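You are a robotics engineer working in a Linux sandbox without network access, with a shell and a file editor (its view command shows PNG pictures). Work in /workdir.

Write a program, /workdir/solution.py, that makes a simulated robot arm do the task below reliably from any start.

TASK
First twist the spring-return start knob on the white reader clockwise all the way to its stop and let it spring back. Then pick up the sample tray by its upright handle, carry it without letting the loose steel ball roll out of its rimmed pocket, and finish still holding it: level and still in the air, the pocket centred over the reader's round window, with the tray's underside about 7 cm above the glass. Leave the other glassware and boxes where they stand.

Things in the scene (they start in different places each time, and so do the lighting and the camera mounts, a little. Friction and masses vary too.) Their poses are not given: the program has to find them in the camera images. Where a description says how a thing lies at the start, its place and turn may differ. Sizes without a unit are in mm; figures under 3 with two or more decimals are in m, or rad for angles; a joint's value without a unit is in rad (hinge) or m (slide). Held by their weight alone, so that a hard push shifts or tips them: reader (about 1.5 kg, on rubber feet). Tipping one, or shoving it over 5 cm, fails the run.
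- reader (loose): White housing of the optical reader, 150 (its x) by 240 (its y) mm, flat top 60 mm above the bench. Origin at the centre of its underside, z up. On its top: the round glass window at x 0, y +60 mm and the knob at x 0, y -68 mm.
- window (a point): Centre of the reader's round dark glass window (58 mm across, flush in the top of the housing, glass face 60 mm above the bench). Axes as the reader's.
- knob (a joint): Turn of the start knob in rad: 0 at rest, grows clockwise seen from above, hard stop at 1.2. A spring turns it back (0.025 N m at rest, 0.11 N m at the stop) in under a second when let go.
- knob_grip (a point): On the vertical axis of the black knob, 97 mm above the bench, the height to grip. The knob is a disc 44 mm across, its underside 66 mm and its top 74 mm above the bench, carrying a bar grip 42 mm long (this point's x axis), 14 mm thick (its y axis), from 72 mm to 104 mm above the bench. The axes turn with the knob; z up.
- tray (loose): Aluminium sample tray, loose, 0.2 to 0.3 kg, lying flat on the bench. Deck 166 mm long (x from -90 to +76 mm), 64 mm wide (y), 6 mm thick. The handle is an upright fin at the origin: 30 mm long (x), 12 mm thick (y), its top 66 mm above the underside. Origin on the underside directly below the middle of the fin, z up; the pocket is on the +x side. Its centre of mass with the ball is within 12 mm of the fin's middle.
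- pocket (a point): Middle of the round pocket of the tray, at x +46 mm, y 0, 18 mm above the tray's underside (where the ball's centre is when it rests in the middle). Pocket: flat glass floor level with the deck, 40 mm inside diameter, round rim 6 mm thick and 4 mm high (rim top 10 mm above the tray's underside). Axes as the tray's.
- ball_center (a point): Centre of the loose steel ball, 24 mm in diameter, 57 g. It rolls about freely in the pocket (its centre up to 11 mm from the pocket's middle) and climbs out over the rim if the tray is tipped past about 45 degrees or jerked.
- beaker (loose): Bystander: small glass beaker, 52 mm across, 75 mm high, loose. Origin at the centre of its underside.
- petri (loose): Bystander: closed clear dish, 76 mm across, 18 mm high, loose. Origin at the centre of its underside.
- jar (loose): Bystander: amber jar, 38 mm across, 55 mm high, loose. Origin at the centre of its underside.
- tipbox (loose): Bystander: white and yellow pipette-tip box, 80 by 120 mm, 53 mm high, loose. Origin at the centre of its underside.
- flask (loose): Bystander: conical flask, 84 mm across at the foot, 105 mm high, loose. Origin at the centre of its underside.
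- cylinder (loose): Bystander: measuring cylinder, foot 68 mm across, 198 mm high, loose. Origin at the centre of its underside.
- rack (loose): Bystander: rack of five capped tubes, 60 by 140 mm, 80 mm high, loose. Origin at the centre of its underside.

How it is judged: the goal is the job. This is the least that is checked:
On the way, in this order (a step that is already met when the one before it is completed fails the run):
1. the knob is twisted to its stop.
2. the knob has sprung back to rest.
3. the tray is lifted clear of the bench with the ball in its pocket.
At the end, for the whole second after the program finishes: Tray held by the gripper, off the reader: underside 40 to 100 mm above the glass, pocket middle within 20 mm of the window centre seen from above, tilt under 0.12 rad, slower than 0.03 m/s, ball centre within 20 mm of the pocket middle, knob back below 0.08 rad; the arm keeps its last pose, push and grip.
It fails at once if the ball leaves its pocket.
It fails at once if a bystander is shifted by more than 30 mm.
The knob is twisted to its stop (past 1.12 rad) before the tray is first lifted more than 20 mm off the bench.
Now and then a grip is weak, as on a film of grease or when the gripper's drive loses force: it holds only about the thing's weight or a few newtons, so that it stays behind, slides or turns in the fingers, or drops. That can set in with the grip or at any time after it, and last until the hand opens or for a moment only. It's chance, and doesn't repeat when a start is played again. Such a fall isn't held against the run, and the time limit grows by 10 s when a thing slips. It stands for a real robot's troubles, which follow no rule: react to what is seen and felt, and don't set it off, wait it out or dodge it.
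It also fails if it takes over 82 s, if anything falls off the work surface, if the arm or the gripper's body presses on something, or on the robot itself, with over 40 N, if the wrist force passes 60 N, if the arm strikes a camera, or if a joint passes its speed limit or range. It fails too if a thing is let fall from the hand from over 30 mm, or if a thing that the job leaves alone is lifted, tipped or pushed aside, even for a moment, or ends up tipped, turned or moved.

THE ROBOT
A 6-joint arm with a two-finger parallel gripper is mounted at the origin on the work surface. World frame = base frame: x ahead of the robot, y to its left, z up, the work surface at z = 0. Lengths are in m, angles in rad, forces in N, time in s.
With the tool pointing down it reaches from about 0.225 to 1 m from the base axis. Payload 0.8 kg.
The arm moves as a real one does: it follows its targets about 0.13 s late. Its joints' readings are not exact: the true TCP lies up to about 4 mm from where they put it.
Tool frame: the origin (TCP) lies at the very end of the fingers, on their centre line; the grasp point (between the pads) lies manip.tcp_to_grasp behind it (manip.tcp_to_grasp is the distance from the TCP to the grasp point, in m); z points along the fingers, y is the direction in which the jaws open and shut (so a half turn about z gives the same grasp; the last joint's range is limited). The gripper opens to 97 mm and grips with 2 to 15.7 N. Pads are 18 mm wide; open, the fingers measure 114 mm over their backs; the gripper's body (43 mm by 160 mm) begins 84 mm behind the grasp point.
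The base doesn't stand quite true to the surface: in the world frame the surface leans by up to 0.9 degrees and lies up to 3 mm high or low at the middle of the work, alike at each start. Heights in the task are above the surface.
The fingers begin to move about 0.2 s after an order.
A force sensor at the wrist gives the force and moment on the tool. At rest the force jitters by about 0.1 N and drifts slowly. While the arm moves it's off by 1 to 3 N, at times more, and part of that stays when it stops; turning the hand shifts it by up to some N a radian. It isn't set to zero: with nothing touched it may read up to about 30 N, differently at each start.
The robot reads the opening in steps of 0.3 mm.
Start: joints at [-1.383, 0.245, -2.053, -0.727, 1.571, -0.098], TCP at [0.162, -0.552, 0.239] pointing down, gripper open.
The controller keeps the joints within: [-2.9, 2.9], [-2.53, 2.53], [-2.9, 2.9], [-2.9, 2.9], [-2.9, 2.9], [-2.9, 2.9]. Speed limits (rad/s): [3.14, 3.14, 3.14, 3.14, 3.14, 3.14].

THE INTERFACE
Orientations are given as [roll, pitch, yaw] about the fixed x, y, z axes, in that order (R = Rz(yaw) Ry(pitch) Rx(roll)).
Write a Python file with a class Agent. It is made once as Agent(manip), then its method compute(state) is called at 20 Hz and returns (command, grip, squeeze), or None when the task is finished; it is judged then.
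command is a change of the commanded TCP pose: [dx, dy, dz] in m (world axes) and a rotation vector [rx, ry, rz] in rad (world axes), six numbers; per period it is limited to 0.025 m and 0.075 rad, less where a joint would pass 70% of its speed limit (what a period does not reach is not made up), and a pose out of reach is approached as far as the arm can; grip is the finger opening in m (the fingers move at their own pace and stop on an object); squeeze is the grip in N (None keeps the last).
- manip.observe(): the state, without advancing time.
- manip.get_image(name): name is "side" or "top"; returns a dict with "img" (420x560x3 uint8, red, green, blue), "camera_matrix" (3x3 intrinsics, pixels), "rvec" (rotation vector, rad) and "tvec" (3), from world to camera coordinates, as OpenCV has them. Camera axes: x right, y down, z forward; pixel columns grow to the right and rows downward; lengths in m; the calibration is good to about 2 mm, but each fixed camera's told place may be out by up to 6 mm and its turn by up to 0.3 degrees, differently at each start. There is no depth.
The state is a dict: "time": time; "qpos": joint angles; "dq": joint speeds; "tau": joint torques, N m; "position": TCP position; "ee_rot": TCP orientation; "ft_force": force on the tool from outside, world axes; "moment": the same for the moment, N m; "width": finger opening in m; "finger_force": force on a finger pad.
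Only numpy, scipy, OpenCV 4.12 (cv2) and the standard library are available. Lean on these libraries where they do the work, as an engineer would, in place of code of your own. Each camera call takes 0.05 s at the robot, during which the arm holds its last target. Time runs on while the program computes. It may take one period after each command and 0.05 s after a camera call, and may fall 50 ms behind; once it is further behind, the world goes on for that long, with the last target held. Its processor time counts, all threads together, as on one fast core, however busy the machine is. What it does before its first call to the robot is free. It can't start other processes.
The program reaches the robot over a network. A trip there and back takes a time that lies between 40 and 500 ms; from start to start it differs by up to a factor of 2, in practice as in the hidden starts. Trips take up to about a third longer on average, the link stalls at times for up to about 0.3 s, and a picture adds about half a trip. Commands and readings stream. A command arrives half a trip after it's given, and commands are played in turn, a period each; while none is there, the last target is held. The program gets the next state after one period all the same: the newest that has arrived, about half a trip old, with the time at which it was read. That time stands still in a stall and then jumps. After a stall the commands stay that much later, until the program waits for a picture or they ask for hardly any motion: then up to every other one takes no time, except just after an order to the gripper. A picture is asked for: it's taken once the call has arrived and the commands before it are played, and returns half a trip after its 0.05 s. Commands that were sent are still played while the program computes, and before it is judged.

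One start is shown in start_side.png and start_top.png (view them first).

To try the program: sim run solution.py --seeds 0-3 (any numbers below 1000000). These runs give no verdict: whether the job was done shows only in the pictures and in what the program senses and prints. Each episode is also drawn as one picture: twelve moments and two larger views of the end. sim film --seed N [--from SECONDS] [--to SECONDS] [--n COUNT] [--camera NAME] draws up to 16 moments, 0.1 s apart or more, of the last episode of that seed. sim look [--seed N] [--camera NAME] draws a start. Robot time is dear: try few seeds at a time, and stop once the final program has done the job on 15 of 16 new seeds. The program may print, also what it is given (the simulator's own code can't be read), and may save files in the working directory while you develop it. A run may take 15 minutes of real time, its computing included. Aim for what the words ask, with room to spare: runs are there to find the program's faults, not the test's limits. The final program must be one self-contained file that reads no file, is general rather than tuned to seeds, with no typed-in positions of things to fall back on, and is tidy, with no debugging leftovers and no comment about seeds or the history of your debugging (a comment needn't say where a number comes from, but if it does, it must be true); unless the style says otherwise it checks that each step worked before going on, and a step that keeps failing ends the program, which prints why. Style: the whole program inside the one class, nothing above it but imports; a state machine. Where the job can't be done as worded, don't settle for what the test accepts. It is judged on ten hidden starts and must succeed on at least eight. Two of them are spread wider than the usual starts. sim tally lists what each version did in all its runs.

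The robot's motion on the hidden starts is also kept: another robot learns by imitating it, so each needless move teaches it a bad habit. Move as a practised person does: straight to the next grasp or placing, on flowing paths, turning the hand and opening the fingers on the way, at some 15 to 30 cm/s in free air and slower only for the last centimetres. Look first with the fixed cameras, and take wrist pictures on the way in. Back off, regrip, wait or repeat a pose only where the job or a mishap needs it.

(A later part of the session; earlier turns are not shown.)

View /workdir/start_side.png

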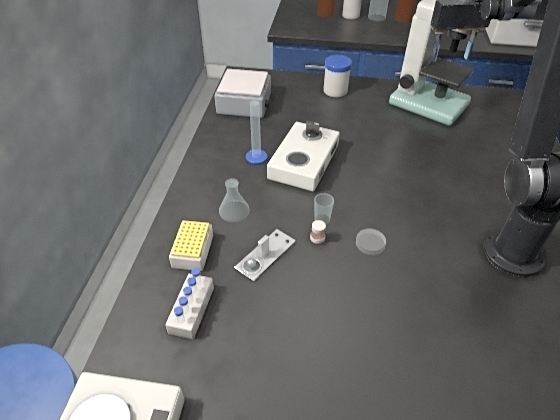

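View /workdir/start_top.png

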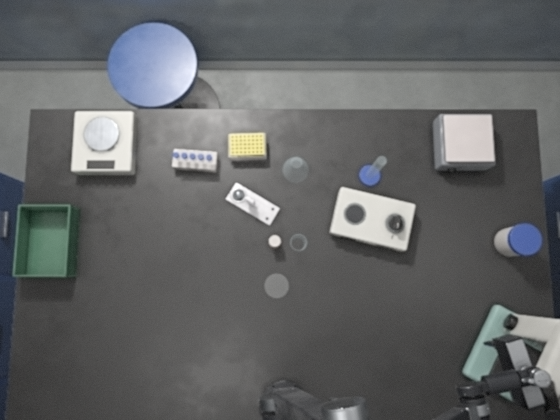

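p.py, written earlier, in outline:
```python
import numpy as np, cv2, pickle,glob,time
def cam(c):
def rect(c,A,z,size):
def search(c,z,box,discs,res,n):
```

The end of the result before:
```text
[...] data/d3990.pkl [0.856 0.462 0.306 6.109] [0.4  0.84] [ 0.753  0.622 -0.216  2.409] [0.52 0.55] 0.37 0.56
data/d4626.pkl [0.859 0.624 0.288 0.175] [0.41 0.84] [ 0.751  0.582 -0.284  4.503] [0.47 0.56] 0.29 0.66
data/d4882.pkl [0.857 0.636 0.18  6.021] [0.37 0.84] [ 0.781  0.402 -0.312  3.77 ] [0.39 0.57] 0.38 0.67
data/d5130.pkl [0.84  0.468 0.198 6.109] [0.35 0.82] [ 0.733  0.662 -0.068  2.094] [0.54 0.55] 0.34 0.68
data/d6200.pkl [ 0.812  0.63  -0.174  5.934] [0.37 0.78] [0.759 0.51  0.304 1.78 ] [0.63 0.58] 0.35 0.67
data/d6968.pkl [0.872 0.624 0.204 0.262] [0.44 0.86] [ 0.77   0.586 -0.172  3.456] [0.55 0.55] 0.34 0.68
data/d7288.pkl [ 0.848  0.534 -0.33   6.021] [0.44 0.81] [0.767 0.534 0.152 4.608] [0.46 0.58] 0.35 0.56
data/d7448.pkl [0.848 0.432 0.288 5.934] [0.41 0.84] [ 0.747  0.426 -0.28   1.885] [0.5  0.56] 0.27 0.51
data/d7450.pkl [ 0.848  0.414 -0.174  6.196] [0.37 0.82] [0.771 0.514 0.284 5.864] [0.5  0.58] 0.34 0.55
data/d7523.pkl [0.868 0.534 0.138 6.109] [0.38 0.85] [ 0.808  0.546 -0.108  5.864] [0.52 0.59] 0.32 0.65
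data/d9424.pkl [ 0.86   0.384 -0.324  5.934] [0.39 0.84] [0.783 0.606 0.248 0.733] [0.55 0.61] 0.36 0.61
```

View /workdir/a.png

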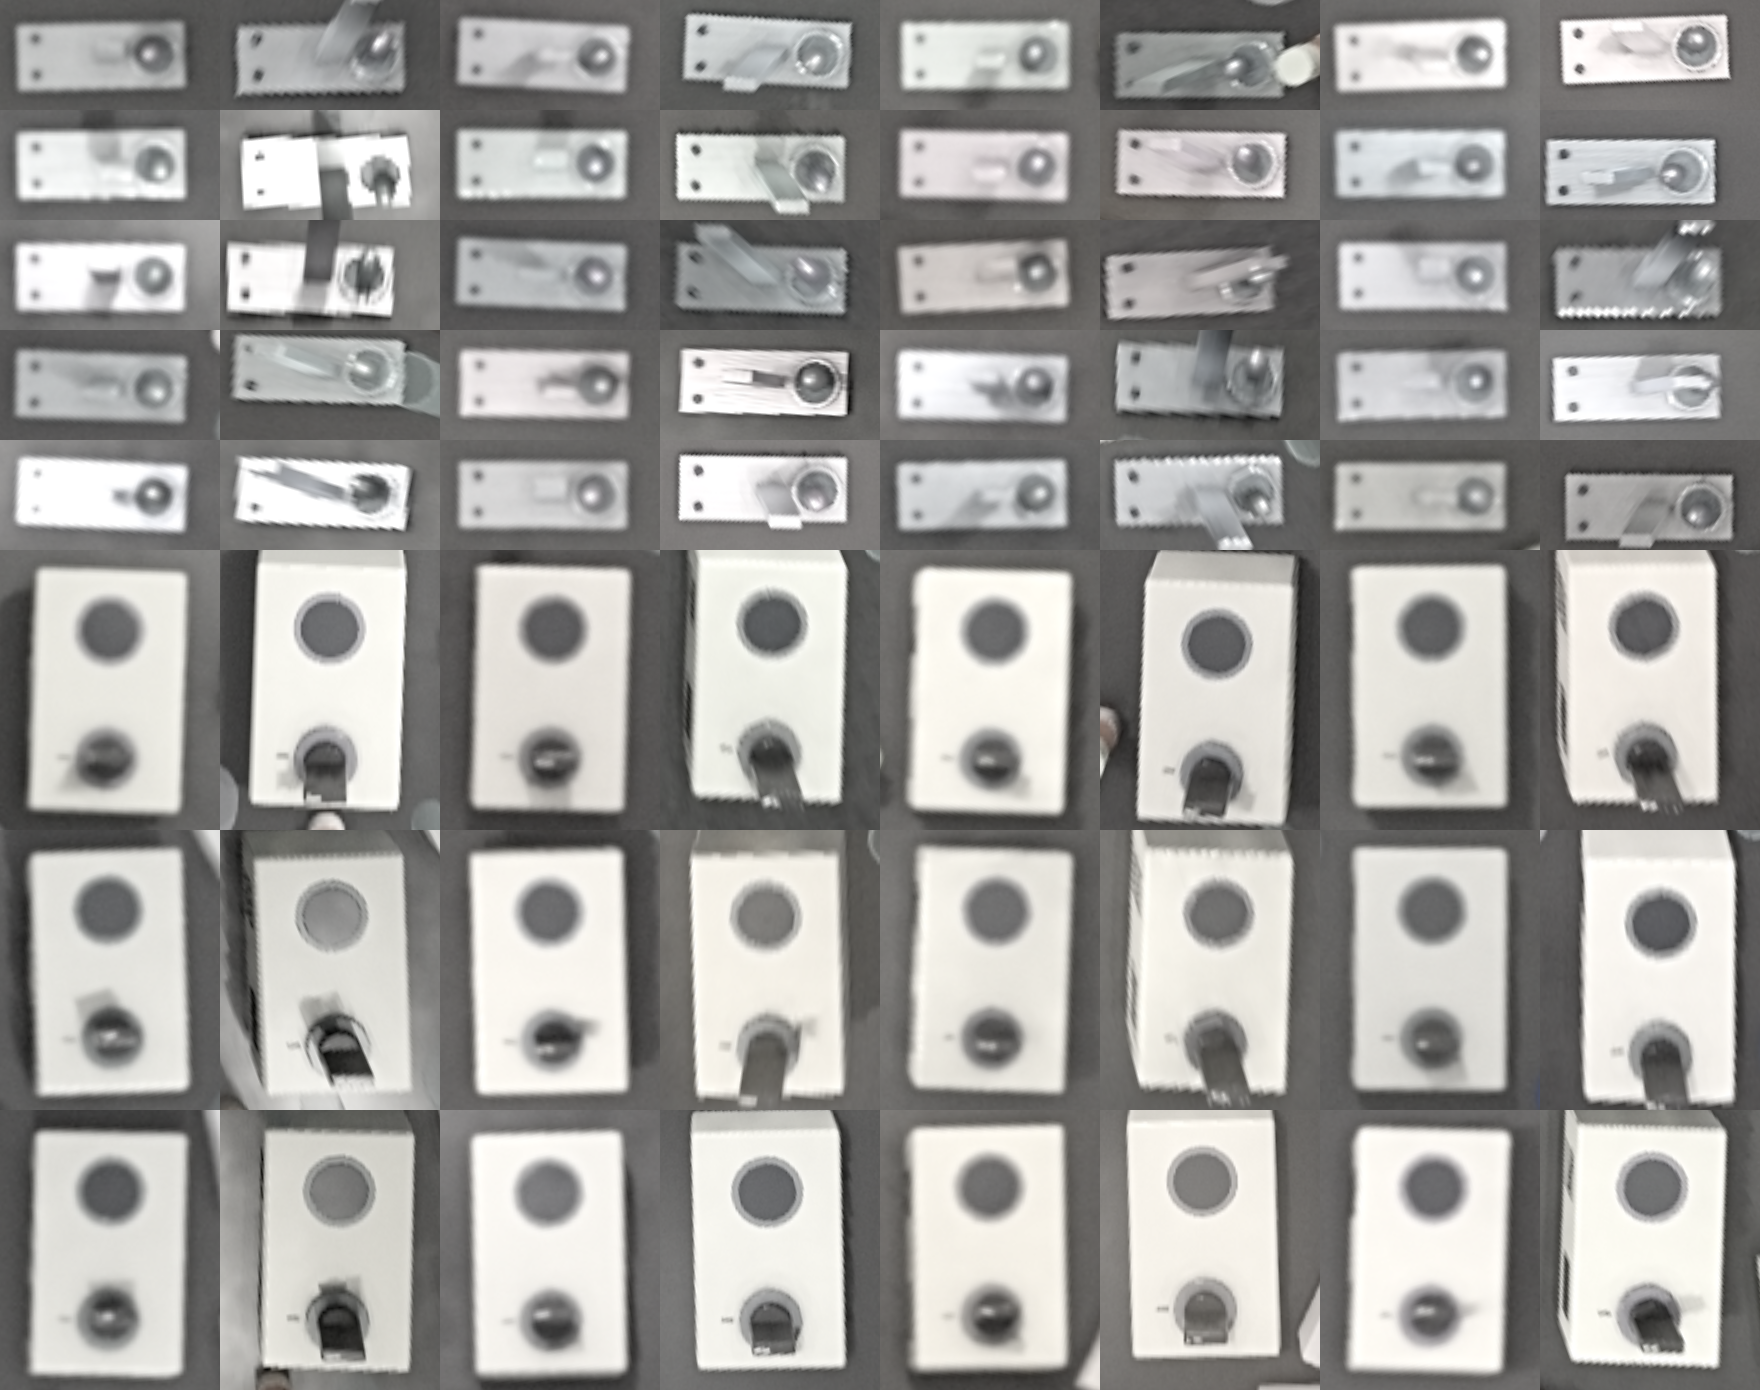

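```bash
cd /workdir; cat > p2.py <<'E'
import numpy as np, cv2, pickle,glob,time
from scipy.ndimage import map_coordinates
from scipy.optimize import least_squares
from scipy.spatial.transform import Rotation as Ro
from p import cam,rect
def model(box,z,discs):
    P=[];N=[]
    x0,x1,h=box
    for s in (1,-1):
        for x in np.arange(x0+.01,x1-.009,.005): P.append((x,s*h,z));N.append((0,s,0))
    for x,s in ((x0,-1),(x1,1)):
        for y in np.arange(-h+.008,h-.007,.004): P.append((x,y,z));N.append((s,0,0))
    n=len(P)
    for cx,cy,r in discs:
        for a in np.linspace(0,2*np.pi,max(8,int(r*1400)),endpoint=False):
            P.append((cx+r*np.cos(a),cy+r*np.sin(a),z));N.append((-np.cos(a),-np.sin(a),0))
    return np.array(P),np.array(N,float),np.arange(len(P))<n
def proj(c,P):
    K,R,t=cam(c); q=(P@R.T+t)@K.T; return q[...,:2]/q[...,2:]
def fit(c,m,pose,wall,spans=(7,3,2,2)):
    K,R,t=cam(c); C=-R.T@t
    g=cv2.GaussianBlur(c['img'].mean(2).astype(np.float32),(0,0),.7)
    P,N,outer=m; pose=np.array(pose)
    def W(p,P): return Ro.from_euler('z',p[2]).apply(P)+[p[0],p[1],0]
    Nw=Ro.from_euler('z',pose[2]).apply(N); d=C-W(pose,P); facing=(Nw*d).sum(1)/np.linalg.norm(d,axis=1)
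    if wall: 
        k=~(outer&(facing>0.0)); P=P[k];N=N[k]
    T=np.cross(N,[0,0,1.])
    for sp in spans:
        u=proj(c,W(pose,P)); tn=proj(c,W(pose,P+T*.001))-u; nn=proj(c,W(pose,P+N*.001))-u
        n=np.c_[tn[:,1],-tn[:,0]]; n/=np.linalg.norm(n,axis=1)[:,None]; n*=np.sign((n*nn).sum(1))[:,None]
        s=np.arange(-sp-.5,sp+.51,.25); q=u[:,None]+n[:,None]*s[None,:,None]
        I=map_coordinates(g,[q[...,1],q[...,0]],order=1,mode='nearest'); D=I[:,:-4]-I[:,4:]
        j=D.argmax(1); pk=D.max(1); w=np.clip(D-.6*pk[:,None],0,None)*(abs(np.arange(D.shape[1])-j[:,None])<8)
        off=(w*s[2:-2]).sum(1)/(w.sum(1)+1e-9); ok=(pk>4)&(j>0)&(j<D.shape[1]-1)
        tg=u+n*off[:,None]
        r=least_squares(lambda p:((proj(c,W(p,P[ok]))-tg[ok])*n[ok]).sum(1),pose,loss='cauchy',f_scale=sp/5,x_scale=[.001,.001,.01]); pose=r.x
    return pose,(abs(r.fun)<.7).sum()/len(P),np.median(abs(r.fun))
RM=model((-.075,.075,.12),.06,[(0,.06,.034),(0,-.068,.030)])
TM=model((-.09,.076,.032),.006,[(-.072,.018,.0045),(-.072,-.018,.0045)])
if __name__=='__main__':
  Pz=pickle.load(open('coarse.pk','rb')); D=[]; av={}
  for f,(r,q) in Pz.items():
    d=pickle.load(open(f,'rb')); t=time.process_time(); row=[];txt=''
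    for nm,m,p,wall,z,sz in (('r',RM,r,1,.06,(400,560)),('t',TM,q,0,.006,(400,200))):
        a=fit(d['top'][0],m,p,wall); b=fit(d['side'][0],m,a[0],wall)
        e=(b[0]-a[0])*1000; row+=list(e); txt+=' %s top %.2f %.2f side %.2f %.2f d %s'%(nm,*a[1:],*b[1:],np.round(e,1))
        if nm=='r': txt+=' flip %.2f'%fit(d['top'][0],m,a[0]+[0,0,np.pi],wall)[1]
        for cn,bb in (('top',a[0]),('side',b[0])):
            cs,sn=np.cos(bb[2]),np.sin(bb[2]); A=np.array([[cs,-sn,bb[0]],[sn,cs,bb[1]],[0,0,1]])@np.array([[.0005,0,-sz[0]/4000],[0,-.0005,sz[1]/4000],[0,0,1]])
            av.setdefault(nm+cn,[]).append(rect(d[cn][0],A,z,sz))
    print(f[5:-4],txt,round(time.process_time()-t,2)); D.append(row)
  D=np.array(D);print(D.mean(0),D.std(0),(D[:,:3]-D[:,3:]).std(0))
  a={k:np.mean(v,0) for k,v in av.items()}
  cv2.imwrite('a.png',np.vstack([np.hstack([a['rtop'],a['rside']]),np.hstack([a['ttop'],a['tside']])])[...,::-1])
E
python3 p2.py
```

View /workdir/a.png

```text
c00  r top 0.80 0.22 side 0.78 0.12 d [-1.   3.9 -0.5] flip 0.64 t top 1.00 0.25 side 0.92 0.22 d [-1.3  2.5 -8.4] 0.14
c01  r top 0.83 0.15 side 0.73 0.22 d [-0.7  9.   1.5] flip 0.52 t top 0.97 0.29 side 0.93 0.15 d [ 1.1  6.2 -5.2] 0.16
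c02  r top 0.90 0.18 side 0.84 0.19 d [  6.7 -10.   -1.7] flip 0.65 t top 1.00 0.21 side 0.83 0.07 d [ 6.1 -9.3 -4.2] 0.14
c03  r top 0.91 0.16 side 0.73 0.34 d [-7.6  6.2  1. ] flip 0.62 t top 0.87 0.33 side 1.00 0.22 d [ -7.9   0.4 -11. ] 0.16
d0306  r top 1.00 0.11 side 0.69 0.20 d [ 0.8 -4.   3.4] flip 0.62 t top 0.83 0.33 side 0.82 0.29 d [ 4.2 -7.9 11.4] 0.17
d0941  r top 0.69 0.09 side 0.73 0.14 d [-2.  -2.9  2.5] flip 0.64 t top 0.81 0.35 side 0.92 0.13 d [-3.  -3.6  0.2] 0.18
d1207  r top 0.93 0.09 side 0.77 0.28 d [ 0.5 -1.5  0. ] flip 0.60 t top 0.96 0.30 side 1.00 0.08 d [ 0.4 -3.1 -8.1] 0.16
d3114  r top 0.98 0.14 side 0.77 0.11 d [  7.2 -12.9   1.6] flip 0.56 t top 1.00 0.26 side 0.97 0.09 d [  7.1 -10.9  -0.7] 0.12
d3594  r top 0.92 0.10 side 0.71 0.14 d [7.5 1.7 1.3] flip 0.60 t top 0.99 0.37 side 0.98 0.27 d [  9.7   3.6 -25.6] 0.17
d3990  r top 1.00 0.12 side 0.83 0.32 d [-0.7  3.7  3.2] flip 0.58 t top 1.00 0.23 side 0.88 0.10 d [2.8 3.4 2. ] 0.15
d4626  r top 0.89 0.19 side 0.60 0.61 d [-8.2  6.9 15.2] flip 0.57 t top 1.00 0.27 side 0.91 0.18 d [-3.7 14.6  9.9] 0.18
d4882  r top 0.72 0.09 side 0.79 0.14 d [-2.2  4.9 -0.7] flip 0.62 t top 1.00 0.20 side 0.90 0.31 d [-0.5  7.9 -9. ] 0.16
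d5130  r top 0.99 0.13 side 0.77 0.14 d [-13.5  -8.3  -0. ] flip 0.57 t top 0.92 0.26 side 0.84 0.08 d [-13.3 -10.   -6.9] 0.16
d6200  r top 0.98 0.06 side 0.84 0.19 d [-4.1  0.2 -1.1] flip 0.62 t top 1.00 0.24 side 1.00 0.14 d [-1.7 -0.8 -4.6] 0.1
d6968  r top 0.92 0.23 side 0.83 0.31 d [ 4.8 -5.3 -0.1] flip 0.68 t top 1.00 0.28 side 0.95 0.17 d [  5.   -5.5 -14.6] 0.13
d7288  r top 0.86 0.14 side 0.73 0.29 d [-1.8 10.3  0.7] flip 0.53 t top 0.98 0.27 side 0.99 0.20 d [-2.4  5.1  8.7] 0.22
d7448  r top 0.98 0.13 side 0.71 0.22 d [ -2.7   1.6 -14.3] flip 0.71 t top 0.82 0.36 side 0.93 0.13 d [-1.8 -0.7 -5.1] 0.19
d7450  r top 0.95 0.13 side 0.80 0.14 d [ 0.7  7.3 -5.3] flip 0.58 t top 1.00 0.29 side 0.93 0.10 d [ 2.4  5.5 -3.3] 0.19
d7523  r top 0.99 0.13 side 0.76 0.22 d [-2.9  4.8  0.9] flip 0.58 t top 1.00 0.28 side 0.88 0.15 d [-1.2  5.4 12. ] 0.17
d9424  r top 1.00 0.07 side 0.75 0.22 d [12.3  0.4 -2.1] flip 0.60 t top 0.95 0.32 side 0.92 0.13 d [13.2 -2.8 -1.5] 0.18
[-0.34519551  0.80680031  0.2683894   0.75209005 -0.01493217 -3.1963858 ] [5.82966846 6.27701243 5.04792446 5.82081908 6.56448566 8.95725401] [1.52536893 2.97774122 8.73058246]
[ WARN:0@3.770] global loadsave.cpp:1063 imwrite_ Unsupported depth image for selected encoder is fallbacked to CV_8U.
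```

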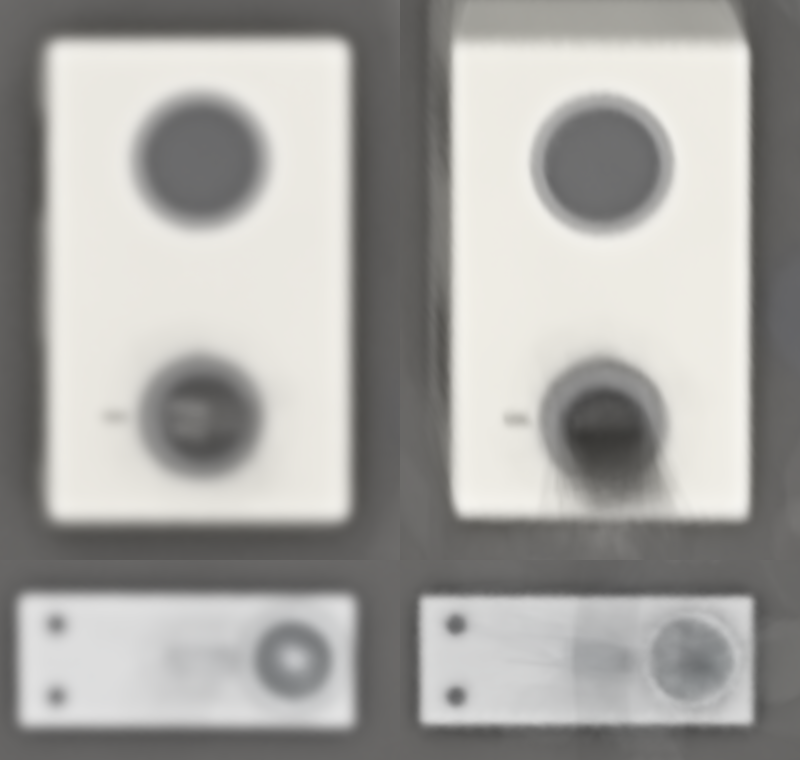

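```bash
cd /workdir; sed -i 's/(0,.06,.034),(0,-.068,.030)/(0,.06,.0355),(0,-.068,.0315)/; s/,\.0045)/,.005)/g' p2.py
mkdir -p logs
cat > body.py <<'E'
import zlib
class Agent:
    def __init__(s,m): s.m=m; s.moves=[]; s.g=None; s.grip=.097; s.sq=15.7; s.log=[]; s.pics=[]; s.tag=''
    def go(s,goal,T,delay=0):
        goal=np.array(goal,float); s.moves.append([goal-s.goal,-delay,T]); s.goal=goal
    def wait(s,t=0):
        while s.moves: yield
        for i in range(int(t*20)): yield
    def pic(s):
        s.pics.append((s.tag,s.st,{n:s.m.get_image(n) for n in ('side','top')}))
    def run(s):
        st=s.st; s.goal=np.r_[st['position'],st['ee_rot'][2]]; s.cmd=s.goal.copy()
        s.pic(); c=s.pics[0][2]; s.key='%04d'%(zlib.crc32(np.array(c['top']['tvec']).tobytes())%10000)
        r=search(c['top'],.06,(-.075,.075,.12),[(0,.06,.033),(0,-.068,.028)],.006,72)[0][1:]
        q=search(c['top'],.006,(-.09,.076,.032),[(.046,0,.02),(-.072,.018,.005),(-.072,-.018,.005)],.004,60)[0][1:]
        o=[]
        for m,p,w in ((RM,r,1),(TM,q,0)):
            a=fit(c['top'],m,p,w)[0]; b=fit(c['side'],m,a,w)[0]; o.append((a+b)/2); print(a,b)
        r,q=o; ry=(r[2]+np.pi)%(2*np.pi)-np.pi
        k=r[:2]+.068*np.array([np.sin(ry),-np.cos(ry)])
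        s.tag='go'; s.grip=.045
        s.go([*k,.239,ry],2.8); s.go([*k,.125,ry],1.4,1.4); s.go([*k,.085,ry],1.0,2.4)
        yield from s.wait(.6); s.pic()
        s.tag='close'; s.grip=0; s.sq=4
        yield from s.wait(1.2)
        s.tag='squeeze'; s.sq=15.7
        yield from s.wait(.7)
        s.tag='twist'; s.go([*k,.085,ry-1.3],2.5)
        yield from s.wait(.6); s.pic()
        s.tag='open'; s.grip=.06
        yield from s.wait(1.); 
        s.tag='totray'
        ty=q[2]+np.pi*np.round((s.goal[3]-q[2])/np.pi); t=q[:2]+.004*np.array([np.cos(q[2]),np.sin(q[2])])
        s.go([*k,.15,s.goal[3]],.8); s.go([*t,.15,ty],2.6,.5); s.grip=.045; s.go([*t,.04,ty],1.5,2.6)
        yield from s.wait(.6); s.pic()
        s.tag='close'; s.grip=0
        yield from s.wait(1.2)
        s.tag='lift'; s.go([*t,.17,ty],1.5)
        yield from s.wait(.6); s.pic()
        w=r[:2]-.06*np.array([np.sin(ry),-np.cos(ry)])-.042*np.array([np.cos(q[2]),np.sin(q[2])])
        s.tag='carry'; s.go([*w,.17,ty],2.8)
        yield from s.wait(1.5); s.pic()
    def compute(s,st):
        s.st=st
        if s.g is None: s.g=s.run()
        try: next(s.g)
        except StopIteration:
            pickle.dump((s.log,s.pics),open('logs/%s.pk'%s.key,'wb')); print(s.key); return None
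        d=np.zeros(4); f=lambda u:(lambda u:u**3*(10-15*u+6*u*u))(np.clip(u,0,1))
        for m in s.moves: d+=m[0]*(f((m[1]+.05)/m[2])-f(m[1]/m[2])); m[1]+=.05
        s.moves=[m for m in s.moves if m[1]<m[2]]
        s.cmd+=d; s.log.append((s.tag,st,s.cmd.copy(),s.grip))
        return [*d[:3],0,0,d[3]],s.grip,s.sq
E
(sed '/^if __name__/,$d' p.py; sed '/^if __name__/,$d;/^from p import/d' p2.py; cat body.py) > exp.py
sim run exp.py --seeds 0-1 --film
```

```text
seed 0: ran (25.75 s, 0.59 s of it while the program computed)
  peaks (forces smoothed over 0.04 s; joint_speed as a share of its limit): {'wrist_N': 6.68, 'joint_speed': 0.31}
  printed:
    [ 0.4820954  -0.12872669  5.94056101] [ 0.47448943 -0.12230808  5.94093734]
    [0.45603154 0.33286724 2.2449572 ] [0.4481117  0.33332147 2.23385504]
    8363
seed 1: ran (26.12 s, 0.6 s of it while the program computed)
  peaks (forces smoothed over 0.04 s; joint_speed as a share of its limit): {'wrist_N': 7.0, 'joint_speed': 0.35}
  printed:
    [0.57253024 0.13825104 0.31402327] [0.57923257 0.12768182 0.31299005]
    [ 0.43487418 -0.09443017  1.1586824 ] [ 0.44091624 -0.1038273   1.15453543]
    4776
seed 0 drawn, picture: /workdir/pics/film_22_0.png
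seed 1 drawn, picture: /workdir/pics/film_22_1.png
2 run
```

```bash
cd /workdir; cat > pl.py <<'E'
import pickle,sys,numpy as np
L,P=pickle.load(open('logs/%s.pk'%sys.argv[1],'rb'))
step=int(sys.argv[2]) if len(sys.argv)>2 else 2
f0=L[0][1]['ft_force'];m0=L[0][1]['moment']
np.set_printoptions(linewidth=220,suppress=True,formatter={'float':lambda x:'%7.2f'%x})
for i,(tag,st,c,g) in enumerate(L):
    if i%step or (len(sys.argv)>3 and tag not in sys.argv[3].split(',')): continue
    y=st['ee_rot'][2]; R=np.array([[np.cos(y),np.sin(y),0],[-np.sin(y),np.cos(y),0],[0,0,1]])
    print('%-7s %5.2f'%(tag,st['time']),'z%5.1f'%(c[2]*1e3),'e',(st['position']-c[:3])*1e3,'y %.3f %6.3f'%(c[3],(y-c[3]+np.pi)%(2*np.pi)-np.pi),'F',st['ft_force']-f0,'M',(st['moment']-m0)*100,'w %.1f %.1f'%(st['width']*1e3,st['finger_force']))
E
python3 pl.py 8363 3
```

View /workdir/pics/film_22_0.png

```text
go       0.00 z237.7 e [  -0.02   -0.02   -0.00] y -1.285 -0.000 F [   0.00    0.00    0.00] M [   0.00    0.00    0.00] w 96.6 0.0
go       0.96 z237.7 e [  -0.96   -1.18   -0.01] y -1.282 -0.003 F [  -0.10    0.05    0.22] M [  -1.28    0.64   -0.15] w 96.6 0.0
go       1.11 z237.8 e [  -4.70   -5.80   -0.03] y -1.270 -0.015 F [   0.08    0.01   -0.06] M [  -0.27    1.01   -0.57] w 92.5 0.0
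go       1.26 z237.8 e [ -10.83  -14.20    1.30] y -1.245 -0.035 F [  -0.45   -0.19    0.10] M [  -2.01    0.61   -0.86] w 72.1 0.0
go       1.41 z237.8 e [ -16.87  -21.35    1.08] y -1.204 -0.054 F [  -0.33    0.63   -0.49] M [  -0.21    0.14   -0.07] w 50.2 0.0
go       1.56 z237.9 e [ -23.03  -28.98    0.81] y -1.149 -0.074 F [  -0.97    0.32    0.15] M [  -2.09    1.05   -0.04] w 45.3 0.0
go       1.71 z238.0 e [ -29.00  -36.50    0.74] y -1.079 -0.094 F [   0.38    0.29   -0.23] M [  -2.42    1.38   -0.59] w 45.0 0.0
go       1.86 z238.1 e [ -34.25  -43.06    0.75] y -0.997 -0.111 F [   0.71   -1.27   -0.36] M [  -3.72    2.54    0.02] w 45.0 0.0
go       2.01 z238.2 e [ -38.33  -48.10    0.80] y -0.908 -0.124 F [   0.47   -0.72    0.11] M [  -3.83    1.63   -1.41] w 45.0 0.0
go       2.16 z238.4 e [ -40.77  -51.04    0.85] y -0.814 -0.132 F [  -1.35    0.13   -0.61] M [  -8.07    2.80   -2.76] w 45.0 0.0
go       2.31 z237.3 e [ -41.37  -51.67    2.09] y -0.720 -0.134 F [  -0.72    1.25    1.43] M [  -6.73   -0.21   -3.25] w 45.0 0.0
go       2.46 z230.7 e [ -40.02  -50.03    8.55] y -0.630 -0.129 F [  -0.76    0.20   -0.60] M [  -9.65   -1.08   -4.07] w 45.0 0.0
go       2.61 z216.8 e [ -36.82  -46.19   19.66] y -0.549 -0.117 F [  -0.63   -0.45   -0.75] M [  -9.31   -3.18   -4.75] w 45.0 0.0
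go       2.76 z196.9 e [ -31.72  -40.56   32.72] y -0.479 -0.100 F [   0.79    1.76   -1.03] M [ -11.01   -1.39   -4.71] w 45.0 0.0
go       2.91 z174.3 e [ -25.67  -33.12   38.07] y -0.423 -0.080 F [   0.15   -0.57   -0.22] M [ -13.84   -3.51   -7.11] w 45.0 0.0
go       3.06 z153.0 e [ -18.90  -24.76   37.56] y -0.383 -0.059 F [  -0.25    0.16    1.31] M [ -10.42   -5.25   -7.60] w 45.0 0.0
go       3.21 z136.7 e [ -12.11  -16.24   31.54] y -0.358 -0.037 F [  -0.89   -0.69   -0.09] M [ -13.40   -4.54   -8.12] w 45.0 0.0
go       3.36 z125.3 e [  -6.07   -8.52   24.02] y -0.346 -0.017 F [  -0.52   -0.80   -0.60] M [ -14.81   -4.80   -8.49] w 45.0 0.0
go       3.51 z115.6 e [  -1.47   -3.05   19.47] y -0.342 -0.004 F [   0.03    0.31   -0.70] M [ -14.29   -6.54   -9.28] w 45.0 0.0
go       3.66 z105.0 e [   0.25   -0.81   17.59] y -0.342  0.001 F [  -0.98   -0.27   -0.51] M [ -13.82   -7.97   -9.58] w 45.0 0.0
go       3.81 z 94.4 e [   0.34   -0.62   16.83] y -0.342  0.001 F [  -0.32   -0.30   -0.34] M [ -16.20   -7.62  -10.22] w 45.0 0.0
go       3.96 z 87.3 e [   0.13   -0.49   12.34] y -0.342  0.000 F [  -0.70    0.30   -0.22] M [ -15.15   -6.22   -9.69] w 45.0 0.0
go       4.11 z 85.0 e [  -0.10   -0.36    5.39] y -0.342  0.000 F [  -0.27   -0.17    0.10] M [ -16.25   -5.69   -9.09] w 45.0 0.0
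go       4.26 z 85.0 e [  -0.10   -0.36    1.18] y -0.342  0.000 F [  -0.32   -0.38    0.07] M [ -14.05   -6.38   -9.84] w 45.0 0.0
go       4.41 z 85.0 e [   0.13   -0.49    0.84] y -0.342  0.000 F [  -0.50    0.07   -0.01] M [ -15.48   -5.95   -9.84] w 45.0 0.0
go       4.56 z 85.0 e [   0.17   -0.52    0.86] y -0.342  0.000 F [  -0.45    0.04   -0.11] M [ -15.39   -6.05   -9.58] w 45.0 0.0
go       4.71 z 85.0 e [   0.18   -0.52    0.87] y -0.342  0.000 F [  -0.60   -0.11   -0.08] M [ -15.49   -5.19   -9.49] w 45.0 0.0
close    5.09 z 85.0 e [   0.17   -0.51    0.86] y -0.342  0.000 F [  -0.52   -0.02   -0.09] M [ -16.68   -5.92  -10.74] w 45.0 0.0
close    5.24 z 85.0 e [   0.18   -0.50    0.86] y -0.342  0.000 F [  -0.65   -0.10   -0.05] M [ -16.46   -6.19   -9.58] w 45.0 0.0
close    5.39 z 85.0 e [   0.17   -0.52    0.87] y -0.342  0.000 F [  -0.65   -0.09   -0.03] M [ -15.88   -6.26   -8.07] w 34.7 0.0
close    5.54 z 85.0 e [  -0.65   -2.04    0.87] y -0.342 -0.000 F [  -3.66   -7.23   -0.85] M [-135.86   47.86   -8.03] w 13.9 3.6
close    5.69 z 85.0 e [  -0.18   -1.06    0.84] y -0.342  0.000 F [  -1.86   -1.11    0.08] M [ -32.35   15.99   -8.76] w 13.9 4.0
close    5.84 z 85.0 e [  -0.18   -1.05    0.85] y -0.342  0.000 F [  -1.58   -1.20   -0.00] M [ -33.91   14.92   -7.94] w 13.9 4.0
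close    5.99 z 85.0 e [  -0.18   -1.06    0.85] y -0.342  0.000 F [  -1.74   -0.88   -0.24] M [ -32.33   14.50   -6.72] w 13.9 4.0
close    6.14 z 85.0 e [  -0.17   -1.07    0.86] y -0.342  0.000 F [  -1.76   -1.10   -0.01] M [ -33.59   15.44   -6.90] w 13.9 4.0
squeeze  6.29 z 85.0 e [  -0.18   -1.06    0.85] y -0.342  0.000 F [  -1.87   -1.44   -0.10] M [ -33.80   15.14   -7.53] w 13.9 15.7
squeeze  6.44 z 85.0 e [  -0.16   -1.06    0.86] y -0.342  0.000 F [  -1.81   -1.07   -0.16] M [ -34.94   15.49   -6.92] w 13.9 15.7
squeeze  6.59 z 85.0 e [  -0.18   -1.07    0.84] y -0.342  0.000 F [  -1.72   -1.05   -0.18] M [ -33.12   14.32   -7.00] w 13.9 15.7
squeeze  6.74 z 85.0 e [  -0.18   -1.06    0.85] y -0.342  0.000 F [  -1.78   -1.08   -0.11] M [ -33.02   14.53   -7.45] w 13.9 15.7
squeeze  6.89 z 85.0 e [  -0.18   -1.06    0.85] y -0.342  0.000 F [  -1.68   -1.33    0.12] M [ -35.61   13.35   -6.74] w 13.9 15.7
twist    7.04 z 85.0 e [  -0.17   -1.07    0.85] y -0.345  0.003 F [  -1.73   -1.02   -0.03] M [ -35.06   14.94   -7.04] w 13.9 15.7
twist    7.19 z 85.0 e [  -0.17   -1.06    0.85] y -0.361  0.017 F [  -1.72   -1.22    0.14] M [ -36.99   16.37   -6.33] w 13.9 15.7
twist    7.34 z 85.0 e [  -0.14   -1.00    0.84] y -0.399  0.045 F [  -2.10   -2.30    0.14] M [ -52.33   29.71   -6.88] w 13.9 15.7
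twist    7.49 z 85.0 e [  -0.08   -0.88    0.84] y -0.464  0.080 F [  -3.03   -2.08    0.91] M [ -57.92   41.56   -6.07] w 13.9 15.7
twist    7.64 z 85.0 e [  -0.03   -0.67    0.83] y -0.554  0.118 F [  -1.93   -2.44    0.88] M [ -57.69   20.35   -4.36] w 13.9 15.7
twist    7.79 z 85.0 e [   0.11   -0.41    0.83] y -0.669  0.152 F [  -1.43   -0.90    1.37] M [ -37.92   17.01   -2.13] w 13.9 15.7
twist    7.94 z 85.0 e [   0.31   -0.08    0.84] y -0.801  0.180 F [  -0.71    0.03    1.39] M [ -18.60   -1.68   -1.54] w 13.9 15.7
twist    8.09 z 85.0 e [   0.57    0.32    0.85] y -0.944  0.199 F [   1.70    0.65   -0.35] M [  -6.13  -43.58    3.48] w 13.9 15.7
twist    8.24 z 85.0 e [   0.84    0.69    0.87] y -1.090  0.207 F [   4.04    1.21   -2.36] M [  12.27  -79.66    4.55] w 13.9 15.7
twist    8.39 z 85.0 e [   0.95    0.95    0.87] y -1.230  0.203 F [   3.89    1.82   -1.56] M [  36.79  -78.76    9.47] w 13.9 15.7
twist    8.54 z 85.0 e [   1.01    1.04    0.87] y -1.357  0.187 F [   4.05    2.46   -2.33] M [  44.54  -80.62   10.27] w 13.9 15.7
twist    8.69 z 85.0 e [   1.01    1.04    0.87] y -1.463  0.161 F [   3.82    2.03   -2.26] M [  46.40  -82.71   10.45] w 13.9 15.7
twist    8.84 z 85.0 e [   1.01    1.01    0.88] y -1.546  0.128 F [   3.69    1.93   -2.79] M [  43.11  -87.23   11.33] w 13.9 15.7
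twist    8.99 z 85.0 e [   1.01    0.99    0.89] y -1.601  0.091 F [   3.80    0.83   -1.91] M [  35.20  -87.44   12.93] w 13.9 15.7
twist    9.14 z 85.0 e [   0.95    0.98    0.86] y -1.631  0.057 F [   2.75    1.89   -0.57] M [  42.07  -52.61   38.44] w 13.9 15.9
twist    9.29 z 85.0 e [   0.94    1.00    0.87] y -1.642  0.026 F [   2.60    1.79   -0.96] M [  45.38  -48.08   42.71] w 14.5 16.5
twist    9.44 z 85.0 e [   0.76    0.77    0.86] y -1.642  0.007 F [   2.67    3.30   -0.03] M [  68.26  -56.55   44.00] w 14.7 16.7
twist    9.59 z 85.0 e [   0.62    0.58    0.84] y -1.642  0.002 F [   2.36    4.68    0.66] M [ 100.36  -45.18   48.00] w 14.7 16.9
twist    9.74 z 85.0 e [   0.62    0.57    0.84] y -1.642  0.001 F [   2.02    4.89    0.64] M [ 100.08  -45.52   48.26] w 14.7 16.9
twist    9.89 z 85.0 e [   0.61    0.58    0.83] y -1.642  0.001 F [   2.18    4.70    0.58] M [ 102.05  -46.60   45.07] w 14.7 16.9
twist   10.04 z 85.0 e [   0.63    0.57    0.85] y -1.642  0.001 F [   2.17    4.82    0.72] M [ 101.90  -46.68   48.92] w 14.7 16.9
open    10.43 z 85.0 e [   0.63    0.57    0.85] y -1.642  0.001 F [   2.47    4.76    0.67] M [ 102.37  -46.13   48.20] w 14.7 16.9
open    10.57 z 85.0 e [   0.58    0.48    0.84] y -1.642  0.001 F [   2.08    3.61    0.64] M [  83.76  -44.84   30.92] w 15.0 10.7
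open    10.72 z 85.0 e [  -0.38   -1.31    0.86] y -1.642 -0.003 F [  -0.14   -1.71   -0.03] M [ -19.38    3.13    4.07] w 31.9 0.6
open    10.88 z 85.0 e [  -0.35   -1.22    0.84] y -1.642 -0.003 F [   0.11   -0.32    0.08] M [   5.69   -2.09    0.76] w 53.8 0.0
open    11.03 z 85.0 e [  -0.48   -1.13    0.41] y -1.642 -0.001 F [   0.22    0.09    0.13] M [   8.32   -3.71    0.67] w 59.8 0.0
open    11.18 z 85.0 e [  -0.48   -1.12    0.37] y -1.642 -0.000 F [   0.05   -0.07   -0.14] M [   7.51   -4.11    0.70] w 60.1 0.0
totray  11.32 z 85.1 e [  -0.47   -1.12    0.23] y -1.642  0.000 F [   0.08    0.05   -0.04] M [   7.11   -3.26    1.85] w 60.1 0.0
totray  11.47 z 91.7 e [  -0.48   -1.13   -6.36] y -1.642  0.000 F [   0.24   -0.00   -0.18] M [   8.00   -2.84    0.47] w 60.1 0.0
totray  11.62 z110.0 e [  -2.06    0.08  -25.17] y -1.642  0.000 F [   0.07   -0.35   -0.10] M [   5.55   -3.57    0.97] w 56.0 0.0
totray  11.78 z132.1 e [  -4.35    2.00  -35.63] y -1.642  0.001 F [   3.39   -0.97   -3.10] M [   1.05  -63.09    3.01] w 45.6 1.7
totray  11.93 z146.8 e [  -4.47    1.10  -28.71] y -1.641 -0.001 F [   0.91   -1.04    0.40] M [   6.54   -3.50   -0.15] w 45.0 0.0
totray  12.07 z150.0 e [  -3.84   -5.03  -12.57] y -1.633 -0.009 F [   0.56    0.35    0.11] M [   5.69   -5.07    1.17] w 45.0 0.0
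totray  12.22 z150.0 e [  -2.73  -17.88   -2.83] y -1.613 -0.026 F [   0.12   -0.34    0.66] M [   4.97   -3.50   -0.90] w 45.0 0.0
totray  12.38 z150.0 e [   1.42  -32.81    0.91] y -1.580 -0.043 F [   0.32   -0.26   -0.47] M [   2.15   -5.41    1.38] w 45.0 0.0
totray  12.53 z150.0 e [   2.14  -45.98    1.31] y -1.533 -0.063 F [  -0.17    1.09    0.10] M [   4.49   -1.69   -0.02] w 45.0 0.0
totray  12.68 z150.0 e [   1.80  -58.48    1.03] y -1.473 -0.081 F [  -0.37   -0.82   -0.30] M [   3.43   -2.32    0.28] w 45.0 0.0
totray  12.82 z150.0 e [   2.11  -69.53    1.12] y -1.403 -0.096 F [  -0.22   -0.27   -0.16] M [   2.55   -2.22    0.78] w 45.0 0.0
totray  12.97 z150.0 e [   2.29  -77.38    1.17] y -1.325 -0.108 F [   1.13   -1.05    1.03] M [   0.78   -2.47    0.24] w 45.0 0.0
totray  13.12 z150.0 e [   2.37  -81.31    1.22] y -1.246 -0.113 F [  -0.08   -0.11    1.52] M [   1.06   -3.90    0.37] w 45.0 0.0
totray  13.28 z150.0 e [  -1.00  -81.08    1.67] y -1.167 -0.113 F [  -1.22    1.29   -1.57] M [   1.46    1.72    0.39] w 45.0 0.0
totray  13.43 z150.0 e [  -1.35  -76.95    3.14] y -1.094 -0.106 F [   0.68    1.35    1.55] M [  -0.42    0.68   -0.54] w 45.0 0.0
totray  13.57 z150.0 e [  -1.43  -68.87    3.29] y -1.031 -0.094 F [  -0.15    0.28   -0.79] M [  -0.74   -1.89   -2.64] w 45.0 0.0
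totray  13.72 z150.0 e [  -1.62  -57.52    3.38] y -0.979 -0.077 F [  -1.71    0.72   -0.07] M [  -2.22   -0.92   -2.78] w 45.0 0.0
totray  13.88 z150.0 e [  -1.86  -44.00    3.44] y -0.941 -0.058 F [  -1.21    0.39   -0.36] M [  -1.44   -1.18   -0.96] w 45.0 0.0
totray  14.03 z149.1 e [  -2.11  -29.77    4.42] y -0.917 -0.038 F [  -1.44   -0.27    0.26] M [  -2.69   -0.75   -3.17] w 45.0 0.0
totray  14.18 z143.6 e [  -1.26  -16.08    8.91] y -0.905 -0.020 F [  -0.58    1.00    0.46] M [  -3.68   -0.49   -3.16] w 45.0 0.0
totray  14.32 z132.1 e [  -0.85   -6.17   15.65] y -0.902 -0.007 F [  -0.18    0.58    0.02] M [  -6.79   -2.36   -4.16] w 45.0 0.0
totray  14.47 z115.1 e [  -0.00   -1.37   23.33] y -0.902 -0.001 F [  -0.33    0.21    0.41] M [  -6.16   -1.44   -3.22] w 45.0 0.0
totray  14.62 z 95.0 e [   3.58    1.31   30.73] y -0.902 -0.000 F [  -0.21   -0.20    0.34] M [  -6.35   -3.08   -4.04] w 45.0 0.0
totray  14.78 z 74.9 e [   3.60    1.33   31.55] y -0.902 -0.000 F [  -0.00   -0.26    1.36] M [  -6.26   -2.44   -2.69] w 45.0 0.0
totray  14.93 z 57.9 e [   3.45    1.25   27.88] y -0.902 -0.000 F [  -0.23   -0.72   -0.53] M [  -6.08   -1.43   -1.65] w 45.0 0.0
totray  15.07 z 46.4 e [   3.25    1.14   20.56] y -0.902 -0.000 F [  -0.54    0.63    0.50] M [  -5.78   -1.03   -2.58] w 45.0 0.0
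totray  15.22 z 40.9 e [   1.75    0.23   11.07] y -0.902 -0.000 F [  -0.12    0.50   -0.04] M [  -6.44    0.60   -3.20] w 45.0 0.0
totray  15.38 z 40.0 e [   0.78   -0.36    3.66] y -0.902 -0.000 F [   0.03   -0.25    0.06] M [  -7.65   -1.85   -1.92] w 45.0 0.0
totray  15.53 z 40.0 e [   0.54   -0.50    1.18] y -0.902 -0.000 F [  -0.48    0.03   -0.07] M [  -6.53   -1.52   -2.01] w 45.0 0.0
totray  15.68 z 40.0 e [   0.48   -0.45    1.12] y -0.902 -0.000 F [  -0.01   -0.02    0.19] M [  -7.42   -0.36   -3.41] w 45.0 0.0
totray  15.82 z 40.0 e [   0.37   -0.51    1.06] y -0.902 -0.000 F [  -0.08   -0.10   -0.01] M [  -7.33   -0.61   -3.41] w 45.0 0.0
totray  15.97 z 40.0 e [   0.03   -0.17    1.04] y -0.902  0.001 F [  -0.36    0.38    0.11] M [  -6.13   -2.10   -2.59] w 45.0 0.0
close   16.36 z 40.0 e [  -0.07   -0.12    1.02] y -0.902  0.001 F [  -0.14    0.27    0.15] M [  -6.45   -2.53   -3.86] w 45.0 0.0
close   16.51 z 40.0 e [  -0.13   -0.15    0.83] y -0.902  0.001 F [  -0.32    0.25    0.09] M [  -6.42   -0.30   -3.09] w 45.0 0.0
close   16.66 z 40.0 e [  -0.27   -0.24    0.37] y -0.902  0.000 F [  -0.25    0.15    0.15] M [  -6.25   -2.26   -3.86] w 34.7 0.0
close   16.81 z 40.0 e [  -0.26   -0.25    0.36] y -0.902  0.000 F [  -0.47    0.37    0.05] M [  -5.31   -2.43   -2.39] w 13.1 0.0
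close   16.96 z 40.0 e [  -0.12   -0.12    0.51] y -0.902  0.000 F [  -0.39    0.18    0.93] M [   2.82   -5.96   -2.21] w 12.0 15.6
close   17.11 z 40.0 e [  -0.13   -0.14    0.49] y -0.902  0.000 F [  -0.51    0.23    1.23] M [   1.99   -5.37   -3.52] w 12.0 15.6
close   17.26 z 40.0 e [  -0.14   -0.14    0.48] y -0.902  0.000 F [  -0.40    0.25    1.13] M [   2.07   -6.02   -1.79] w 12.0 15.6
close   17.41 z 40.0 e [  -0.13   -0.13    0.49] y -0.902  0.000 F [  -0.30    0.22    0.93] M [   0.49   -5.57   -0.59] w 12.0 15.6
lift    17.56 z 40.3 e [  -0.13   -0.13    0.14] y -0.902  0.000 F [  -0.55    0.06    1.00] M [   2.95   -5.58   -1.64] w 12.0 15.6
lift    17.71 z 44.6 e [  -0.14   -0.14   -4.14] y -0.902  0.000 F [  -0.56    0.05    0.95] M [   2.66   -5.74   -1.21] w 12.0 15.6
lift    17.86 z 55.8 e [  -0.52   -0.40  -15.49] y -0.902  0.000 F [   1.26    1.27    2.45] M [  21.93  -42.67   -2.96] w 12.0 15.7
lift    18.01 z 74.0 e [  -2.58   -1.62  -27.76] y -0.902  0.000 F [  -0.62    0.65   -3.63] M [  -2.94   -7.20   -3.07] w 12.0 15.6
lift    18.16 z 96.9 e [  -2.90   -1.82  -33.44] y -0.902  0.000 F [  -0.61   -0.23   -3.64] M [  -5.23   -4.95   -4.53] w 12.0 15.6
lift    18.31 z121.1 e [  -5.04   -3.12  -37.18] y -0.902  0.000 F [  -0.26   -0.25   -2.64] M [  -8.16   -0.86   -4.75] w 12.0 15.6
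lift    18.46 z142.7 e [  -5.00   -3.10  -35.12] y -0.902  0.000 F [  -0.63   -0.09   -2.86] M [  -6.94   -4.68   -2.72] w 12.0 15.6
lift    18.61 z158.7 e [  -4.73   -2.93  -28.03] y -0.902  0.000 F [  -0.62    1.19   -2.89] M [  -6.71   -3.21   -3.94] w 12.0 15.6
lift    18.76 z167.5 e [  -4.52   -2.81  -18.04] y -0.902  0.000 F [  -0.29   -0.04   -1.94] M [  -7.90   -2.63   -2.25] w 12.0 15.6
lift    18.91 z170.0 e [  -2.55   -1.63   -6.97] y -0.902  0.000 F [   0.21    0.11   -2.49] M [  -7.69   -4.20   -2.48] w 12.0 15.6
lift    19.06 z170.0 e [  -1.12   -0.77   -0.93] y -0.902  0.000 F [  -0.34   -0.06   -2.43] M [  -7.16   -5.78   -3.79] w 12.0 15.6
lift    19.21 z170.0 e [  -0.81   -0.58   -0.11] y -0.902  0.000 F [  -0.32    0.14   -2.89] M [  -6.93   -3.21   -4.20] w 12.0 15.6
lift    19.36 z170.0 e [  -0.51   -0.40    0.16] y -0.902  0.000 F [  -0.49    0.07   -3.29] M [  -6.21   -3.96   -4.80] w 12.0 15.6
lift    19.51 z170.0 e [  -0.34   -0.28    0.30] y -0.902  0.000 F [  -0.20    0.02   -2.84] M [  -8.25   -2.39   -3.92] w 12.0 15.6
carry   19.89 z170.0 e [  -0.21   -0.00    0.85] y -0.902  0.000 F [  -0.39    0.14   -2.76] M [  -5.62   -3.33   -4.03] w 12.0 15.6
carry   20.04 z170.0 e [  -0.62    2.54    1.11] y -0.902  0.000 F [  -0.28    0.19   -2.67] M [  -7.82   -2.93   -3.20] w 12.0 15.6
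carry   20.19 z170.0 e [  -1.71    9.85    1.49] y -0.902  0.002 F [  -0.29    0.35   -2.62] M [  -5.62    0.08   -2.97] w 12.0 15.6
carry   20.34 z170.0 e [  -0.96   19.73    3.22] y -0.902  0.002 F [   0.05    0.27   -2.71] M [  -4.65   -1.29   -2.76] w 12.0 15.6
carry   20.49 z170.0 e [  -3.04   28.53    2.44] y -0.902  0.002 F [  -1.22    0.43   -2.95] M [  -5.49   -1.40   -3.19] w 12.0 15.6
carry   20.64 z170.0 e [  -5.62   37.29    1.36] y -0.902  0.001 F [  -0.01   -0.24   -3.15] M [  -4.05   -2.04   -1.91] w 12.0 15.6
carry   20.79 z170.0 e [  -7.39   45.98    1.10] y -0.902  0.001 F [  -0.71   -0.34   -2.83] M [  -3.92   -2.82   -3.42] w 12.0 15.6
carry   20.94 z170.0 e [  -8.62   53.49    1.16] y -0.902  0.001 F [  -1.30   -1.01   -2.89] M [  -3.30   -3.03   -3.19] w 12.0 15.6
carry   21.09 z170.0 e [  -9.52   58.79    1.21] y -0.902  0.001 F [   0.93    0.25   -2.97] M [  -7.17   -2.54   -3.39] w 12.0 15.6
carry   21.24 z170.0 e [ -10.00   61.47    1.26] y -0.902  0.001 F [   1.27    0.17   -2.34] M [  -6.01   -3.72   -2.81] w 12.0 15.6
carry   21.39 z170.0 e [ -10.03   61.29    1.30] y -0.902  0.000 F [  -0.86    1.12   -3.34] M [  -7.56   -3.50   -3.99] w 12.0 15.6
carry   21.54 z170.0 e [  -9.61   58.25    1.33] y -0.902 -0.000 F [  -1.39    0.73   -1.82] M [  -7.95   -6.30   -3.79] w 12.0 15.6
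carry   21.69 z170.0 e [ -11.10   52.65    1.32] y -0.902 -0.001 F [  -0.90    0.38   -2.34] M [  -9.33   -2.49   -2.54] w 12.0 15.6
carry   21.84 z170.0 e [ -11.36   45.14    2.89] y -0.902 -0.001 F [   1.32    0.41   -1.80] M [ -10.20   -2.03   -1.47] w 12.0 15.6
carry   21.99 z170.0 e [  -9.66   35.82    3.30] y -0.902 -0.001 F [  -0.33   -0.40   -1.93] M [  -9.65   -2.91   -2.77] w 12.0 15.6
carry   22.14 z170.0 e [  -7.98   25.68    3.25] y -0.902 -0.002 F [   0.34    0.32   -2.88] M [ -11.78   -1.04   -3.25] w 12.0 15.6
carry   22.29 z170.0 e [  -4.62   15.57    2.49] y -0.902 -0.001 F [  -0.27    0.07   -2.78] M [ -12.23   -2.93   -2.44] w 12.0 15.6
carry   22.44 z170.0 e [  -2.04    7.07    1.35] y -0.902 -0.001 F [  -0.43    0.38   -2.95] M [  -7.74   -0.99   -3.26] w 12.0 15.6
carry   22.59 z170.0 e [  -0.66    1.59    0.84] y -0.902 -0.000 F [  -0.51   -0.01   -2.32] M [ -10.01   -3.28   -1.39] w 12.0 15.6
carry   22.74 z170.0 e [  -0.13   -0.19    0.75] y -0.902  0.000 F [  -0.20    0.08   -2.57] M [  -8.46   -2.03   -3.08] w 12.0 15.6
carry   22.89 z170.0 e [  -0.01   -0.33    0.77] y -0.902  0.000 F [  -0.03    0.42   -2.68] M [  -5.99   -2.05   -2.45] w 12.0 15.6
carry   23.04 z170.0 e [   0.06   -0.34    0.78] y -0.902  0.000 F [  -0.02    0.34   -2.74] M [  -6.23   -3.46   -4.06] w 12.0 15.6
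carry   23.19 z170.0 e [   0.09   -0.35    0.77] y -0.902  0.000 F [  -0.17    0.16   -2.61] M [  -5.99   -1.64   -2.33] w 12.0 15.6
carry   23.34 z170.0 e [   0.11   -0.35    0.77] y -0.902  0.000 F [  -0.07    0.22   -2.86] M [  -6.99   -3.43   -2.03] w 12.0 15.6
carry   23.49 z170.0 e [   0.11   -0.36    0.77] y -0.902  0.000 F [   0.04    0.42   -2.74] M [  -6.75   -2.58   -3.99] w 12.0 15.6
carry   23.64 z170.0 e [   0.12   -0.37    0.77] y -0.902  0.000 F [  -0.20    0.20   -2.71] M [  -5.03   -2.28   -1.45] w 12.0 15.6
carry   23.79 z170.0 e [   0.05   -0.76    0.78] y -0.902 -0.000 F [  -0.20    0.28   -2.72] M [  -7.36   -2.46   -4.39] w 12.0 15.6
carry   23.94 z170.0 e [   0.00   -0.86    0.76] y -0.902 -0.001 F [   0.07    0.31   -2.63] M [  -5.69   -2.11   -3.62] w 12.0 15.6
carry   24.09 z170.0 e [   0.02   -0.88    0.78] y -0.902 -0.001 F [  -0.14    0.28   -2.80] M [  -7.14   -2.45   -1.40] w 12.0 15.6
```

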